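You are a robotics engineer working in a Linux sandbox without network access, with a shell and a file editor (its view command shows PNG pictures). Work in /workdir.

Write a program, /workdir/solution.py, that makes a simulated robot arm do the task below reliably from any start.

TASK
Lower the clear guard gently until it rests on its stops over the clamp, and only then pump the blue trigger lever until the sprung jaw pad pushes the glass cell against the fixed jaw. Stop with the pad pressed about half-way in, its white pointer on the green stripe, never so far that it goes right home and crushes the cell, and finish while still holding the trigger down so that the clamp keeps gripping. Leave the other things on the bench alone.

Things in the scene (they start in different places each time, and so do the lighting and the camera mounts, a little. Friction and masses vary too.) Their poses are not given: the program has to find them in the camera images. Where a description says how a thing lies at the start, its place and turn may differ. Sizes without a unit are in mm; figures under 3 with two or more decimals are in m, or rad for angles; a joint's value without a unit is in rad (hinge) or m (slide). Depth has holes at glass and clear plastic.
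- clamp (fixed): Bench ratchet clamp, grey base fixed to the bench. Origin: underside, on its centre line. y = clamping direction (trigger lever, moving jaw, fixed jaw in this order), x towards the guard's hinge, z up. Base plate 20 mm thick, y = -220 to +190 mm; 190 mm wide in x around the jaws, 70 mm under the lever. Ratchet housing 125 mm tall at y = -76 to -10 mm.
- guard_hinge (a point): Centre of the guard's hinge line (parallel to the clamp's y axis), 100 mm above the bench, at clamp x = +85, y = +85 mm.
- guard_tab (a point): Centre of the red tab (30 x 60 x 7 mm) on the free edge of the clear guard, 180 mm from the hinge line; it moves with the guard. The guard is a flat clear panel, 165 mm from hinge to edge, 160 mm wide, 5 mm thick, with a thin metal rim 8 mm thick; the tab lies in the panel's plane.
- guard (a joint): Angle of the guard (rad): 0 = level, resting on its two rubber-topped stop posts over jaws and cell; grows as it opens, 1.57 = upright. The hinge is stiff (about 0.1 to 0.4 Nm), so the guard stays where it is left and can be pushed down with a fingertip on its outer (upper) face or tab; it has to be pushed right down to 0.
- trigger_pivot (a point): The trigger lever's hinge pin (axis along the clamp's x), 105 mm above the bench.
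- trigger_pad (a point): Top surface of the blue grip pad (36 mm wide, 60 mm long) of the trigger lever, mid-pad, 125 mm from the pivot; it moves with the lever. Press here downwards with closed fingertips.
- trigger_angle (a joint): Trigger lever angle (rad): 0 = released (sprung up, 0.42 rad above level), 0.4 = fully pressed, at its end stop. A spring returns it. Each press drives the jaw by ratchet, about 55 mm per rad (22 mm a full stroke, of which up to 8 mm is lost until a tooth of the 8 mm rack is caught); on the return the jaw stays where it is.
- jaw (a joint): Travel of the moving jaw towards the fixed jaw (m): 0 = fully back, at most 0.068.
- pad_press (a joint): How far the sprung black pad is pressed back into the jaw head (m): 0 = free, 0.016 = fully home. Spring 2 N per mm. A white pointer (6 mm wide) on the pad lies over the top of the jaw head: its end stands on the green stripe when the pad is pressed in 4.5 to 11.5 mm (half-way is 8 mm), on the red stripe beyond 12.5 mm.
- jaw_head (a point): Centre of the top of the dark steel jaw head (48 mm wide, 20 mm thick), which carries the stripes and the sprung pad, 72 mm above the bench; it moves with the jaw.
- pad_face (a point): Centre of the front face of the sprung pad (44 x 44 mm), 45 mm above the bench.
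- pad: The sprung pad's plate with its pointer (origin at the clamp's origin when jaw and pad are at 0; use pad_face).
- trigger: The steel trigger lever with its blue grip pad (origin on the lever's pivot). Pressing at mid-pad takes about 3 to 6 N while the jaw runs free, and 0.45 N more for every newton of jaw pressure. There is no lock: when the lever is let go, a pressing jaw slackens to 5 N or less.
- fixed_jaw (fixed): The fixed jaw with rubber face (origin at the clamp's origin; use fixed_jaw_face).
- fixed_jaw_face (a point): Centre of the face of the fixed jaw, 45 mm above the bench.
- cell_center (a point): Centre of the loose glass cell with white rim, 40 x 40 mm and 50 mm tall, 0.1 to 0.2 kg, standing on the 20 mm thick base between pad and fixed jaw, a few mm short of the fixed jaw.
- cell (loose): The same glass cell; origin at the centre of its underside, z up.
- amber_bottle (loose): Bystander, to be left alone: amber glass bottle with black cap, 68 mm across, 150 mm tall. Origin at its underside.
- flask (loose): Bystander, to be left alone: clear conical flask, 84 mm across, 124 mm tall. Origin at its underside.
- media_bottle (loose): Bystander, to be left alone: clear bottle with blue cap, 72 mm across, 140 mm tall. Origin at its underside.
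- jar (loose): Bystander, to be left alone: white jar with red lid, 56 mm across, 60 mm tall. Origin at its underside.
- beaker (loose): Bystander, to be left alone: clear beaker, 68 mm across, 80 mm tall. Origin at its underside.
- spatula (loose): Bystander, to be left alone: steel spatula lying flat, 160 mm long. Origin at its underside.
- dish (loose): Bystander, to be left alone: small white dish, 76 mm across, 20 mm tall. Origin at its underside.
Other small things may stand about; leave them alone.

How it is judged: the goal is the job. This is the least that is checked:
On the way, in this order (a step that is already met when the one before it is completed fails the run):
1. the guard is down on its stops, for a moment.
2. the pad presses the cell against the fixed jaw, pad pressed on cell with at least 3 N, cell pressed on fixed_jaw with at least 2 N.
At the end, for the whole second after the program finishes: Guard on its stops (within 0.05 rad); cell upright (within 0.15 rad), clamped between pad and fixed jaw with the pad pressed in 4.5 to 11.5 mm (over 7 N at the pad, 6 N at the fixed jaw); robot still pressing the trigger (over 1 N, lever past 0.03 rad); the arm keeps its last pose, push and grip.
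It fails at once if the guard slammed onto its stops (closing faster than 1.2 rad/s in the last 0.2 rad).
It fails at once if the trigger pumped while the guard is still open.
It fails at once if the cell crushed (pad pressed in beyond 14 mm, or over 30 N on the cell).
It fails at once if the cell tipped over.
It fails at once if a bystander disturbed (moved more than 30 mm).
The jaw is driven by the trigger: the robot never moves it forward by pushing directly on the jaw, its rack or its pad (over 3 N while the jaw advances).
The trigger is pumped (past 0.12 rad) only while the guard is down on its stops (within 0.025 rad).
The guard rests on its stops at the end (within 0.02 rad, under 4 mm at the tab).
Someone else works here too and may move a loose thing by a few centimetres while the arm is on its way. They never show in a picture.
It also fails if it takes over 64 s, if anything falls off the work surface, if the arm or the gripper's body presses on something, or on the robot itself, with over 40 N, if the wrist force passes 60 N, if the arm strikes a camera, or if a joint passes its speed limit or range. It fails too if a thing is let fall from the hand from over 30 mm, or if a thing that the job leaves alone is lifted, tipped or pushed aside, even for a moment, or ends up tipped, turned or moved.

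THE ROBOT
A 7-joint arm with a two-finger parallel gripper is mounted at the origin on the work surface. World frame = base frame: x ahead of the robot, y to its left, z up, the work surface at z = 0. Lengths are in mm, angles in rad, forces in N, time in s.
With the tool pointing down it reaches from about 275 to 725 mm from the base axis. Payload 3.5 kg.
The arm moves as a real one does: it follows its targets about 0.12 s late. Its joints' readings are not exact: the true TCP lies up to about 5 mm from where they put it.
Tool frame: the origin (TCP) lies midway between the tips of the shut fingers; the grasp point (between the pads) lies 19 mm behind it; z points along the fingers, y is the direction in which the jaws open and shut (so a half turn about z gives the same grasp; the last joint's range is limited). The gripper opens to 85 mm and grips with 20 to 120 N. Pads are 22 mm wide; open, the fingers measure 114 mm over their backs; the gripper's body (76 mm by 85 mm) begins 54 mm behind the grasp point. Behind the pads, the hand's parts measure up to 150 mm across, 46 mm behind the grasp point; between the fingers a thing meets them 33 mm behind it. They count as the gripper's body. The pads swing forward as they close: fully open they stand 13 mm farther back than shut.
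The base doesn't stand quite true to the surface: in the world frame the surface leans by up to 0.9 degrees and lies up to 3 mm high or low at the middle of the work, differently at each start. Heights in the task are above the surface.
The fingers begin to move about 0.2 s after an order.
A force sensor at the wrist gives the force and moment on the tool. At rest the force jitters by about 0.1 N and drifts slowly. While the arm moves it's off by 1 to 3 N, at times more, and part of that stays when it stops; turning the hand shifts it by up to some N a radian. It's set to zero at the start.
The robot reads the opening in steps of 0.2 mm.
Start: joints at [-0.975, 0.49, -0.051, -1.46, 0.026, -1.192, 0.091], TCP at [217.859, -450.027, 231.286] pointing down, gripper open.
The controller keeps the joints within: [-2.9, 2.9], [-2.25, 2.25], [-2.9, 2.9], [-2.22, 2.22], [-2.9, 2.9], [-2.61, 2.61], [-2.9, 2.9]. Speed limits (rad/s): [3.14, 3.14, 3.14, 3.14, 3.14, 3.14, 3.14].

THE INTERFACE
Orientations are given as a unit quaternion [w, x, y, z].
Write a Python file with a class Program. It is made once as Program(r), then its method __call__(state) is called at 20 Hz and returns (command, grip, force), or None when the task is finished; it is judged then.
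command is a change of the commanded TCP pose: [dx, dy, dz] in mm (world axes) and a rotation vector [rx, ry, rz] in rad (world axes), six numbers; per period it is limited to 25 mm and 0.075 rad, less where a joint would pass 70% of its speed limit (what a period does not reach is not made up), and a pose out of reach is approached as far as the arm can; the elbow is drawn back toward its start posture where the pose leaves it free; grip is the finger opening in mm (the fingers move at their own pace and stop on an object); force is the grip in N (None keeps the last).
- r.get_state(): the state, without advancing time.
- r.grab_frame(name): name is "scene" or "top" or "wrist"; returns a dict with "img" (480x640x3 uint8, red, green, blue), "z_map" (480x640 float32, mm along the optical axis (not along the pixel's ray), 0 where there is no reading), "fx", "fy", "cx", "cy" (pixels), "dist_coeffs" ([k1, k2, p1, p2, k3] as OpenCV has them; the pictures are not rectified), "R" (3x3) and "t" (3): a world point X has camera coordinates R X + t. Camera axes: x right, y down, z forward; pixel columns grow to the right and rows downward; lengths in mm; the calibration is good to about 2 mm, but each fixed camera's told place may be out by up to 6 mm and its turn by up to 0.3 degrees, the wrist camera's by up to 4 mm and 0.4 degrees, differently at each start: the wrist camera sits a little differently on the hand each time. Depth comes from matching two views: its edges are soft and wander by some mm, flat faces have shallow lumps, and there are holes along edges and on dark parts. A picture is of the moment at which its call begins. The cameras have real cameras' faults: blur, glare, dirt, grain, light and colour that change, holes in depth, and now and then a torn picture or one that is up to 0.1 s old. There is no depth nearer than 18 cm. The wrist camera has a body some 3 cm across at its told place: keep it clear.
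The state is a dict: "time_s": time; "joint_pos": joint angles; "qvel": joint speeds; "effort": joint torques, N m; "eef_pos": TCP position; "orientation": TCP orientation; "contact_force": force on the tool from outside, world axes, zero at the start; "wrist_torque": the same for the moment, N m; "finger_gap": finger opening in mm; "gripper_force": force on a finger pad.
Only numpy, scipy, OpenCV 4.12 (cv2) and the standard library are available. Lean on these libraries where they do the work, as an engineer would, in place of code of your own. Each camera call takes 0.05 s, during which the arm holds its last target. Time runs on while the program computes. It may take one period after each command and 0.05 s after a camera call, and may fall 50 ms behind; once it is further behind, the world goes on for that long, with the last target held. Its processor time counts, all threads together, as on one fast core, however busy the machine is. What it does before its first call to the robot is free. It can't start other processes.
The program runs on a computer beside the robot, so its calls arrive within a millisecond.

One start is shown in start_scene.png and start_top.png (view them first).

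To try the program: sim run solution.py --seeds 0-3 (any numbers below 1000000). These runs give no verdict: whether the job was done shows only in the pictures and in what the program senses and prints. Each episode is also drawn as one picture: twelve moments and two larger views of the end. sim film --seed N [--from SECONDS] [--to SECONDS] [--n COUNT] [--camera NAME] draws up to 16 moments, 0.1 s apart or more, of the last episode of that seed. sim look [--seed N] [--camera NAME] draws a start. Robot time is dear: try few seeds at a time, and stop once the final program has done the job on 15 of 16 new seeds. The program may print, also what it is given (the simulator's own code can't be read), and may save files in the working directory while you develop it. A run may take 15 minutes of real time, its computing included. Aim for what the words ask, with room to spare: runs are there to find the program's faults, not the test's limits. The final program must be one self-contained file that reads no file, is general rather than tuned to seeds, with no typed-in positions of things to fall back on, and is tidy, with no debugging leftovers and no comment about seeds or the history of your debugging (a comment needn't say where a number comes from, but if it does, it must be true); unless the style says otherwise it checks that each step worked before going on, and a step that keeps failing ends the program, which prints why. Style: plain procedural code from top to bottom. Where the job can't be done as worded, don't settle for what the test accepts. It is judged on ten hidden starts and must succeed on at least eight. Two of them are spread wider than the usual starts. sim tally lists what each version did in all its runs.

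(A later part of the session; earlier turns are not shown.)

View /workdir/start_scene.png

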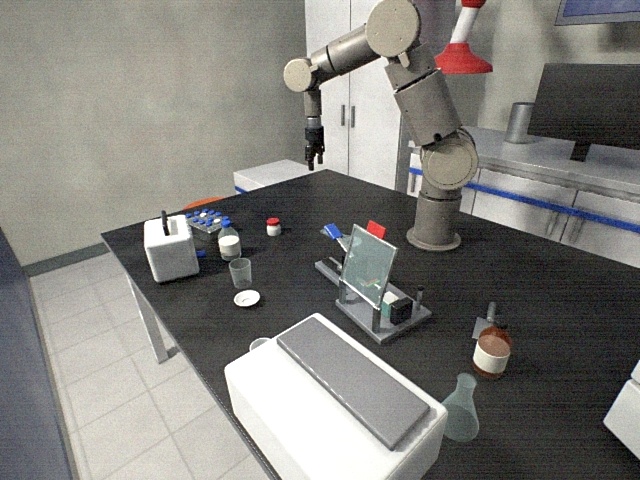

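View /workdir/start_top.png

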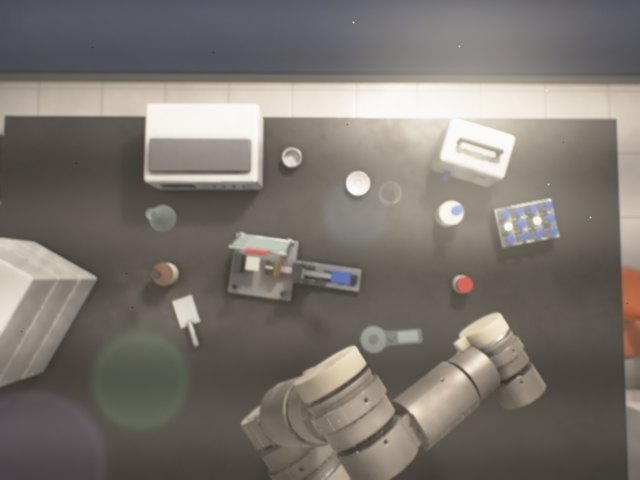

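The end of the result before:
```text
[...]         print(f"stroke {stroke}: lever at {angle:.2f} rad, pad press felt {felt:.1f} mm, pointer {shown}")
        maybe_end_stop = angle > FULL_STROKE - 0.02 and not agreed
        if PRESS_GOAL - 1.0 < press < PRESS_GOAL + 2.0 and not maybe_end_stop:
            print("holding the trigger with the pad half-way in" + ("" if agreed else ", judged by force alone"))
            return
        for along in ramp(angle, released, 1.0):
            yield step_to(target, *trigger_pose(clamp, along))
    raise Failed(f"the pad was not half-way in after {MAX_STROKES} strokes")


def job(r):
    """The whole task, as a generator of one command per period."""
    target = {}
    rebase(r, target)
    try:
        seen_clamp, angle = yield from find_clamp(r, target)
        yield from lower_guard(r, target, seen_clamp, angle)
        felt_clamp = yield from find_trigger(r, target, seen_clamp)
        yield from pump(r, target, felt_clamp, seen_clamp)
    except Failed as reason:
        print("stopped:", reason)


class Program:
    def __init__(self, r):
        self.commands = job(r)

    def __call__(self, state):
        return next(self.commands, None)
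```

```bash
cd /workdir; sim run solution.py --seeds 1000-1007
```

```text
seed 1000: ran (31.44 s, 0.24 s of it while the program computed)
  peaks (forces smoothed over 0.04 s; joint_speed as a share of its limit): {'wrist_N': 12.09, 'joint_speed': 0.38}
  printed:
    clamp at (572, -36) mm, turned -0.41 rad (match 0.79, fit 0.75); guard open 1.20 rad
    guard felt and seen to be down on its stops
    stroke 1: lever at 0.36 rad, pad press felt 0.1 mm, pointer at -0.0 mm
    stroke 2: lever at 0.36 rad, pad press felt 7.5 mm, pointer at 7.0 mm
    holding the trigger with the pad half-way in
seed 1001: ran (41.79 s, 0.29 s of it while the program computed)
  peaks (forces smoothed over 0.04 s; joint_speed as a share of its limit): {'wrist_N': 13.06, 'joint_speed': 0.43}
  printed:
    clamp at (549, -141) mm, turned -0.31 rad (match 0.82, fit 0.78); guard open 1.40 rad
    guard felt and seen to be down on its stops
    stroke 1: lever at 0.36 rad, pad press felt 0.1 mm, pointer not readable
    stroke 2: lever at 0.36 rad, pad press felt 0.5 mm, pointer at -0.1 mm
    stroke 3: lever at 0.36 rad, pad press felt 0.3 mm, pointer at 1.4 mm
    stroke 4: lever at 0.25 rad, pad press felt 8.6 mm, pointer at 8.2 mm
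    holding the trigger with the pad half-way in
seed 1002: ran (37.83 s, 0.33 s of it while the program computed)
  peaks (forces smoothed over 0.04 s; joint_speed as a share of its limit): {'wrist_N': 13.49, 'joint_speed': 0.42}
  printed:
    clamp at (536, -33) mm, turned -0.02 rad (match 0.87, fit 0.77); guard open 1.24 rad
    guard felt and seen to be down on its stops
    stroke 1: lever at 0.36 rad, pad press felt -0.0 mm, pointer at 0.0 mm
    stroke 2: lever at 0.36 rad, pad press felt 7.2 mm, pointer at 6.1 mm
    stroke 3: lever at 0.24 rad, pad press felt 8.2 mm, pointer at 6.9 mm
    holding the trigger with the pad half-way in
seed 1003: ran (37.44 s, 0.29 s of it while the program computed)
  peaks (forces smoothed over 0.04 s; joint_speed as a share of its limit): {'wrist_N': 13.3, 'joint_speed': 0.36}
  printed:
    clamp at (485, -76) mm, turned 0.05 rad (match 0.79, fit 0.78); guard open 1.38 rad
    guard felt and seen to be down on its stops
    stroke 1: lever at 0.36 rad, pad press felt -0.1 mm, pointer at -0.1 mm
    stroke 2: lever at 0.36 rad, pad press felt 0.5 mm, pointer at 0.5 mm
    stroke 3: lever at 0.26 rad, pad press felt 8.1 mm, pointer at 8.4 mm
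    holding the trigger with the pad half-way in
seed 1004: ran (43.88 s, 0.33 s of it while the program computed)
  peaks (forces smoothed over 0.04 s; joint_speed as a share of its limit): {'wrist_N': 12.91, 'joint_speed': 0.34}
  printed:
    clamp at (488, -6) mm, turned 0.26 rad (match 0.78, fit 0.74); guard open 1.13 rad
    guard felt and seen to be down on its stops
    stroke 1: lever at 0.36 rad, pad press felt -0.0 mm, pointer at 0.0 mm
    stroke 2: lever at 0.36 rad, pad press felt -0.1 mm, pointer at 0.2 mm
    stroke 3: lever at 0.36 rad, pad press felt 6.0 mm, pointer at 5.9 mm
    stroke 4: lever at 0.26 rad, pad press felt 7.9 mm, pointer at 7.8 mm
    holding the trigger with the pad half-way in
seed 1005: ran (43.33 s, 0.28 s of it while the program computed)
  peaks (forces smoothed over 0.04 s; joint_speed as a share of its limit): {'wrist_N': 13.58, 'joint_speed': 0.41}
  printed:
    clamp at (460, 62) mm, turned -0.29 rad (match 0.87, fit 0.77); guard open 1.37 rad
    guard felt and seen to be down on its stops
    stroke 1: lever at 0.36 rad, pad press felt -0.0 mm, pointer at 0.0 mm
    stroke 2: lever at 0.36 rad, pad press felt 0.3 mm, pointer at -0.2 mm
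    stroke 3: lever at 0.36 rad, pad press felt 6.8 mm, pointer at 6.9 mm
    stroke 4: lever at 0.23 rad, pad press felt 7.5 mm, pointer at 7.7 mm
    holding the trigger with the pad half-way in
seed 1006: ran (41.28 s, 0.23 s of it while the program computed)
  peaks (forces smoothed over 0.04 s; joint_speed as a share of its limit): {'wrist_N': 13.6, 'joint_speed': 0.39}
  printed:
    clamp at (489, 127) mm, turned 0.17 rad (match 0.75, fit 0.74); guard open 1.15 rad
    guard felt and seen to be down on its stops
    stroke 1: lever at 0.36 rad, pad press felt 0.1 mm, pointer at 0.0 mm
    stroke 2: lever at 0.36 rad, pad press felt -0.3 mm, pointer at -0.3 mm
    stroke 3: lever at 0.36 rad, pad press felt 6.8 mm, pointer at 5.8 mm
    stroke 4: lever at 0.25 rad, pad press felt 8.4 mm, pointer at 7.2 mm
    holding the trigger with the pad half-way in
seed 1007: ran (44.34 s, 0.29 s of it while the program computed)
  peaks (forces smoothed over 0.04 s; joint_speed as a share of its limit): {'wrist_N': 13.89, 'joint_speed': 0.41}
  printed:
    clamp at (465, 88) mm, turned 0.10 rad (match 0.86, fit 0.77); guard open 1.41 rad
    guard felt and seen to be down on its stops
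    stroke 1: lever at 0.36 rad, pad press felt 0.2 mm, pointer at 0.0 mm
    stroke 2: lever at 0.36 rad, pad press felt -0.2 mm, pointer at -0.4 mm
    stroke 3: lever at 0.36 rad, pad press felt 6.5 mm, pointer at 6.6 mm
    stroke 4: lever at 0.26 rad, pad press felt 8.2 mm, pointer at 8.4 mm
    holding the trigger with the pad half-way in
seed 1000 drawn, picture: /workdir/pics/film_21_1000.png
seed 1001 drawn, picture: /workdir/pics/film_21_1001.png
seed 1002 drawn, picture: /workdir/pics/film_21_1002.png
seed 1003 drawn, picture: /workdir/pics/film_21_1003.png
seed 1004 drawn, picture: /workdir/pics/film_21_1004.png
seed 1005 drawn, picture: /workdir/pics/film_21_1005.png
seed 1006 drawn, picture: /workdir/pics/film_21_1006.png
seed 1007 drawn, picture: /workdir/pics/film_21_1007.png
8 run
```

```bash
cd /workdir; sim run solution.py --seeds 1008-1015 | grep -v drawn; sim tally; python3 - <<'E'
import cv2,glob,numpy as np
T=[]
for s in range(1000,1016):
    im=cv2.imread(glob.glob('pics/film_*_%d.png'%s)[0])
    a=cv2.resize(im[860:960,0:150],(240,160),interpolation=2); b=cv2.resize(im[760:1040,0:420],(240,160),interpolation=3); c=cv2.resize(im[770:1050,660:1140],(480,280))
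    t=np.vstack([np.hstack([a,b]),c]); cv2.putText(t,str(s),(5,430),0,.8,(0,255,255),2); T.append(t)
cv2.imwrite('m.png',np.vstack([np.hstack(T[k*4:k*4+4]) for k in range(4)]))
E
```

View /workdir/m.png

```text
seed 1008: ran (38.65 s, 0.3 s of it while the program computed)
  peaks (forces smoothed over 0.04 s; joint_speed as a share of its limit): {'wrist_N': 13.57, 'joint_speed': 0.37}
  printed:
    clamp at (503, 141) mm, turned 0.49 rad (match 0.86, fit 0.75); guard open 1.27 rad
    guard felt and seen to be down on its stops
    stroke 1: lever at 0.36 rad, pad press felt 0.1 mm, pointer at 0.4 mm
    stroke 2: lever at 0.36 rad, pad press felt 0.6 mm, pointer at 0.4 mm
    stroke 3: lever at 0.26 rad, pad press felt 8.3 mm, pointer at 8.2 mm
    holding the trigger with the pad half-way in
seed 1009: ran (42.73 s, 0.23 s of it while the program computed)
  peaks (forces smoothed over 0.04 s; joint_speed as a share of its limit): {'wrist_N': 13.77, 'joint_speed': 0.4}
  printed:
    clamp at (512, 89) mm, turned -0.08 rad (match 0.85, fit 0.77); guard open 1.41 rad
    guard felt and seen to be down on its stops
    stroke 1: lever at 0.36 rad, pad press felt 0.2 mm, pointer not readable
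    stroke 2: lever at 0.36 rad, pad press felt -0.2 mm, pointer at 0.1 mm
    stroke 3: lever at 0.36 rad, pad press felt 1.1 mm, pointer at 0.6 mm
    stroke 4: lever at 0.25 rad, pad press felt 8.7 mm, pointer at 7.9 mm
    holding the trigger with the pad half-way in
seed 1010: ran (37.43 s, 0.28 s of it while the program computed)
  peaks (forces smoothed over 0.04 s; joint_speed as a share of its limit): {'wrist_N': 14.49, 'joint_speed': 0.44}
  printed:
    clamp at (612, -87) mm, turned 0.22 rad (match 0.76, fit 0.74); guard open 1.13 rad
    guard felt and seen to be down on its stops
    stroke 1: lever at 0.36 rad, pad press felt 0.3 mm, pointer at 0.2 mm
    stroke 2: lever at 0.36 rad, pad press felt 6.0 mm, pointer at 5.9 mm
    stroke 3: lever at 0.27 rad, pad press felt 7.8 mm, pointer at 7.7 mm
    holding the trigger with the pad half-way in
seed 1011: ran (35.95 s, 0.3 s of it while the program computed)
  peaks (forces smoothed over 0.04 s; joint_speed as a share of its limit): {'wrist_N': 13.15, 'joint_speed': 0.39}
  printed:
    clamp at (478, -69) mm, turned -0.45 rad (match 0.81, fit 0.77); guard open 1.31 rad
    guard felt and seen to be down on its stops
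    stroke 1: lever at 0.36 rad, pad press felt -0.0 mm, pointer at 0.4 mm
    stroke 2: lever at 0.36 rad, pad press felt 0.7 mm, pointer at 0.3 mm
    stroke 3: lever at 0.24 rad, pad press felt 8.3 mm, pointer at 7.1 mm
    holding the trigger with the pad half-way in
seed 1012: ran (36.89 s, 0.29 s of it while the program computed)
  peaks (forces smoothed over 0.04 s; joint_speed as a share of its limit): {'wrist_N': 13.82, 'joint_speed': 0.39}
  printed:
    clamp at (470, 75) mm, turned -0.12 rad (match 0.80, fit 0.75); guard open 1.24 rad
    guard felt and seen to be down on its stops
    stroke 1: lever at 0.36 rad, pad press felt 0.1 mm, pointer at -0.1 mm
    stroke 2: lever at 0.36 rad, pad press felt 1.0 mm, pointer at 0.5 mm
    stroke 3: lever at 0.23 rad, pad press felt 8.5 mm, pointer at 7.3 mm
    holding the trigger with the pad half-way in
seed 1013: ran (36.94 s, 0.29 s of it while the program computed)
  peaks (forces smoothed over 0.04 s; joint_speed as a share of its limit): {'wrist_N': 13.06, 'joint_speed': 0.39}
  printed:
    clamp at (464, -0) mm, turned -0.04 rad (match 0.85, fit 0.78); guard open 1.47 rad
    guard felt and seen to be down on its stops
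    stroke 1: lever at 0.36 rad, pad press felt 0.2 mm, pointer at -0.4 mm
    stroke 2: lever at 0.36 rad, pad press felt 0.9 mm, pointer at 0.6 mm
    stroke 3: lever at 0.25 rad, pad press felt 7.7 mm, pointer at 7.4 mm
    holding the trigger with the pad half-way in
seed 1014: ran (44.14 s, 0.29 s of it while the program computed)
  peaks (forces smoothed over 0.04 s; joint_speed as a share of its limit): {'wrist_N': 13.53, 'joint_speed': 0.3}
  printed:
    clamp at (461, 87) mm, turned 0.64 rad (match 0.83, fit 0.76); guard open 1.25 rad
    guard felt and seen to be down on its stops
    stroke 1: lever at 0.36 rad, pad press felt 0.0 mm, pointer at 0.0 mm
    stroke 2: lever at 0.36 rad, pad press felt -0.3 mm, pointer at 0.3 mm
    stroke 3: lever at 0.36 rad, pad press felt 5.8 mm, pointer at 6.4 mm
    stroke 4: lever at 0.27 rad, pad press felt 7.7 mm, pointer at 8.3 mm
    holding the trigger with the pad half-way in
seed 1015: ran (36.33 s, 0.28 s of it while the program computed)
  peaks (forces smoothed over 0.04 s; joint_speed as a share of its limit): {'wrist_N': 12.22, 'joint_speed': 0.4}
  printed:
    clamp at (452, 141) mm, turned 0.22 rad (match 0.82, fit 0.78); guard open 1.46 rad
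    guard felt and seen to be down on its stops
    stroke 1: lever at 0.36 rad, pad press felt -0.0 mm, pointer at -0.1 mm
    stroke 2: lever at 0.36 rad, pad press felt -0.0 mm, pointer at -0.0 mm
    stroke 3: lever at 0.23 rad, pad press felt 7.5 mm, pointer at 3.8 mm
    holding the trigger with the pad half-way in, judged by force alone
8 run
version 1, cap.py: 2 runs, on seeds 0-1; peak wrist force 0 N, highest fall 0 mm, largest shift of a thing to be left alone 0 mm
version 2, dev1.py: 1 runs, on seeds 1; peak wrist force 1 N, highest fall 0 mm, largest shift of a thing to be left alone 0 mm
version 3, dev2.py: 1 runs, on seeds 0; peak wrist force 23 N, highest fall 0 mm, largest shift of a thing to be left alone 0 mm
version 4, dev3.py: 4 runs, on seeds 8-11; peak wrist force 13 N, highest fall 0 mm, largest shift of a thing to be left alone 0 mm
version 5, dev3.py: 4 runs, on seeds 18-21; peak wrist force 14 N, highest fall 0 mm, largest shift of a thing to be left alone 0 mm
version 6, dev3.py: 1 runs, on seeds 28; peak wrist force 13 N, highest fall 0 mm, largest shift of a thing to be left alone 0 mm
version 7, solution.py as it stands: 16 runs, on seeds 1000-1015; peak wrist force 14 N, highest fall 0 mm, largest shift of a thing to be left alone 0 mm
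```

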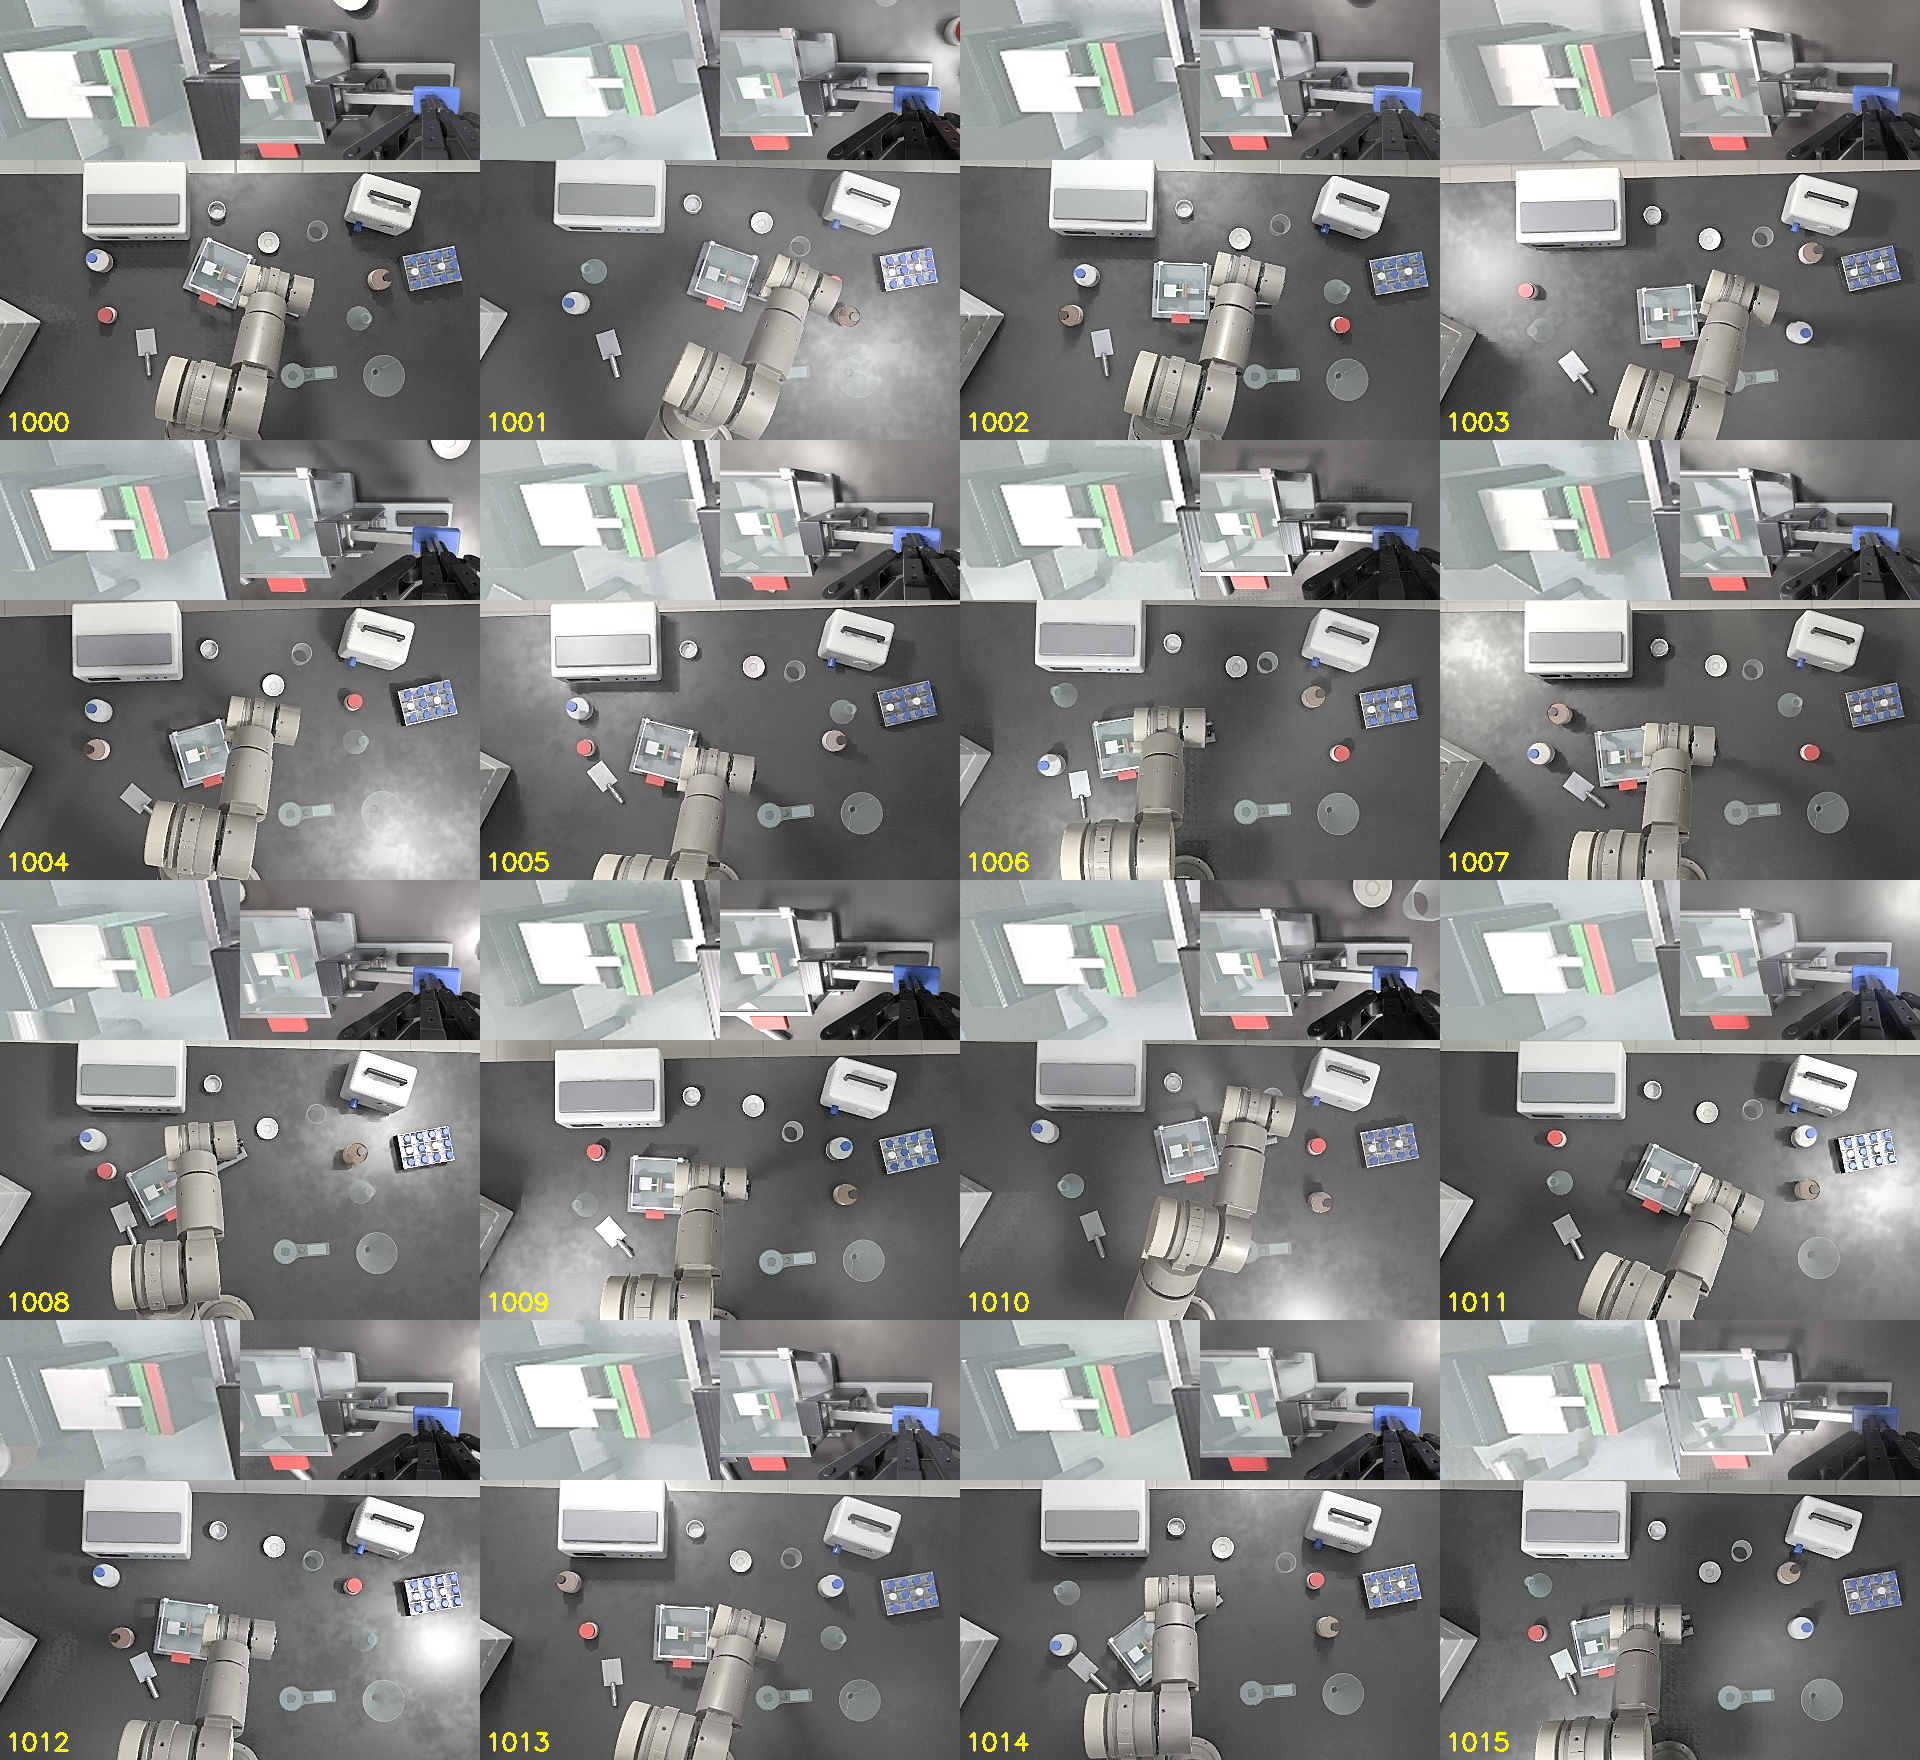

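```bash
cd /workdir; python3 - <<'E'
import cv2,glob,numpy as np
T=[]
for s in (1005,1012,1015):
    t=cv2.resize(cv2.imread(glob.glob('pics/film_*_%d.png'%s)[0])[875:945,45:125],None,fx=8,fy=8,interpolation=2); cv2.putText(t,str(s),(5,30),0,1,(0,0,0),2); T.append(t)
cv2.imwrite('m.png',np.hstack(T))
E
sim tally solution.py | tail -1
```

View /workdir/m.png

```text
version 7, solution.py as it stands: 16 runs, on seeds 1000-1015; peak wrist force 14 N, highest fall 0 mm, largest shift of a thing to be left alone 0 mm
```

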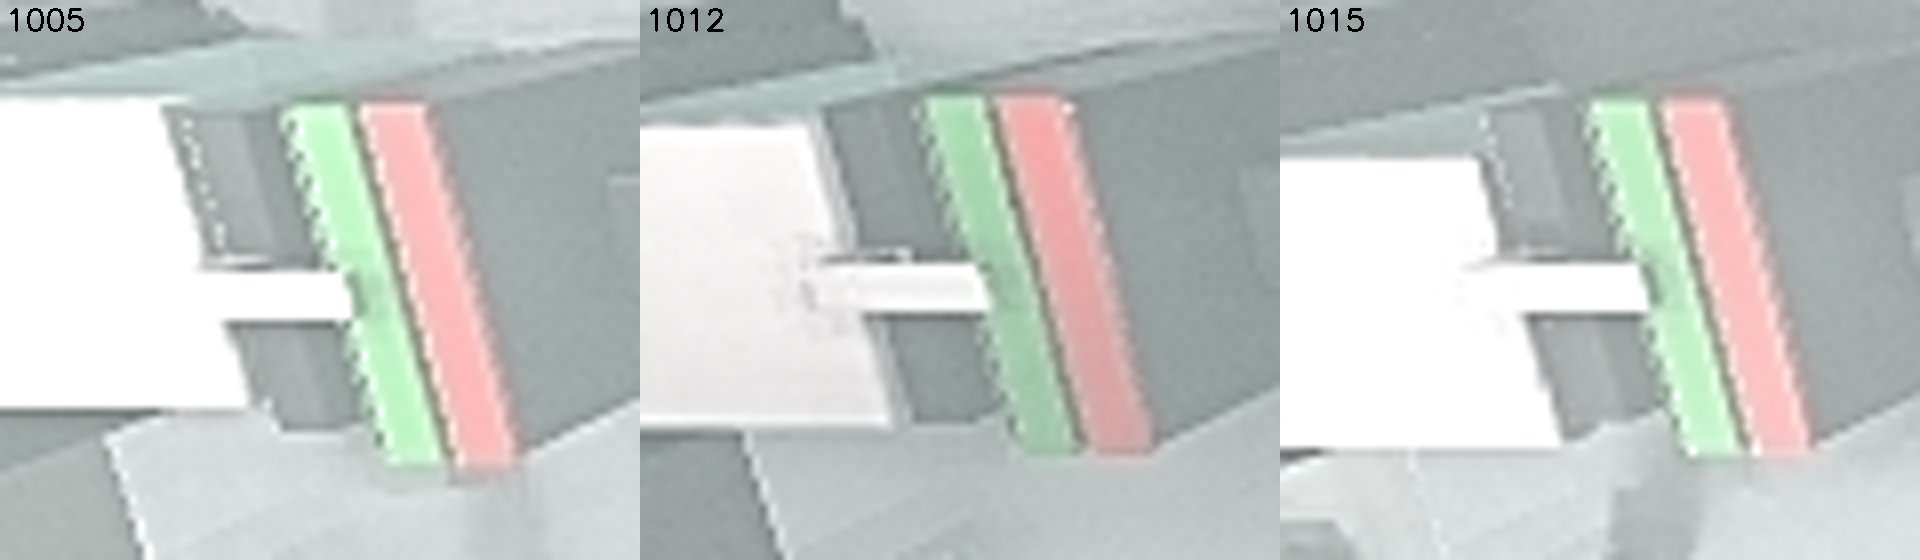

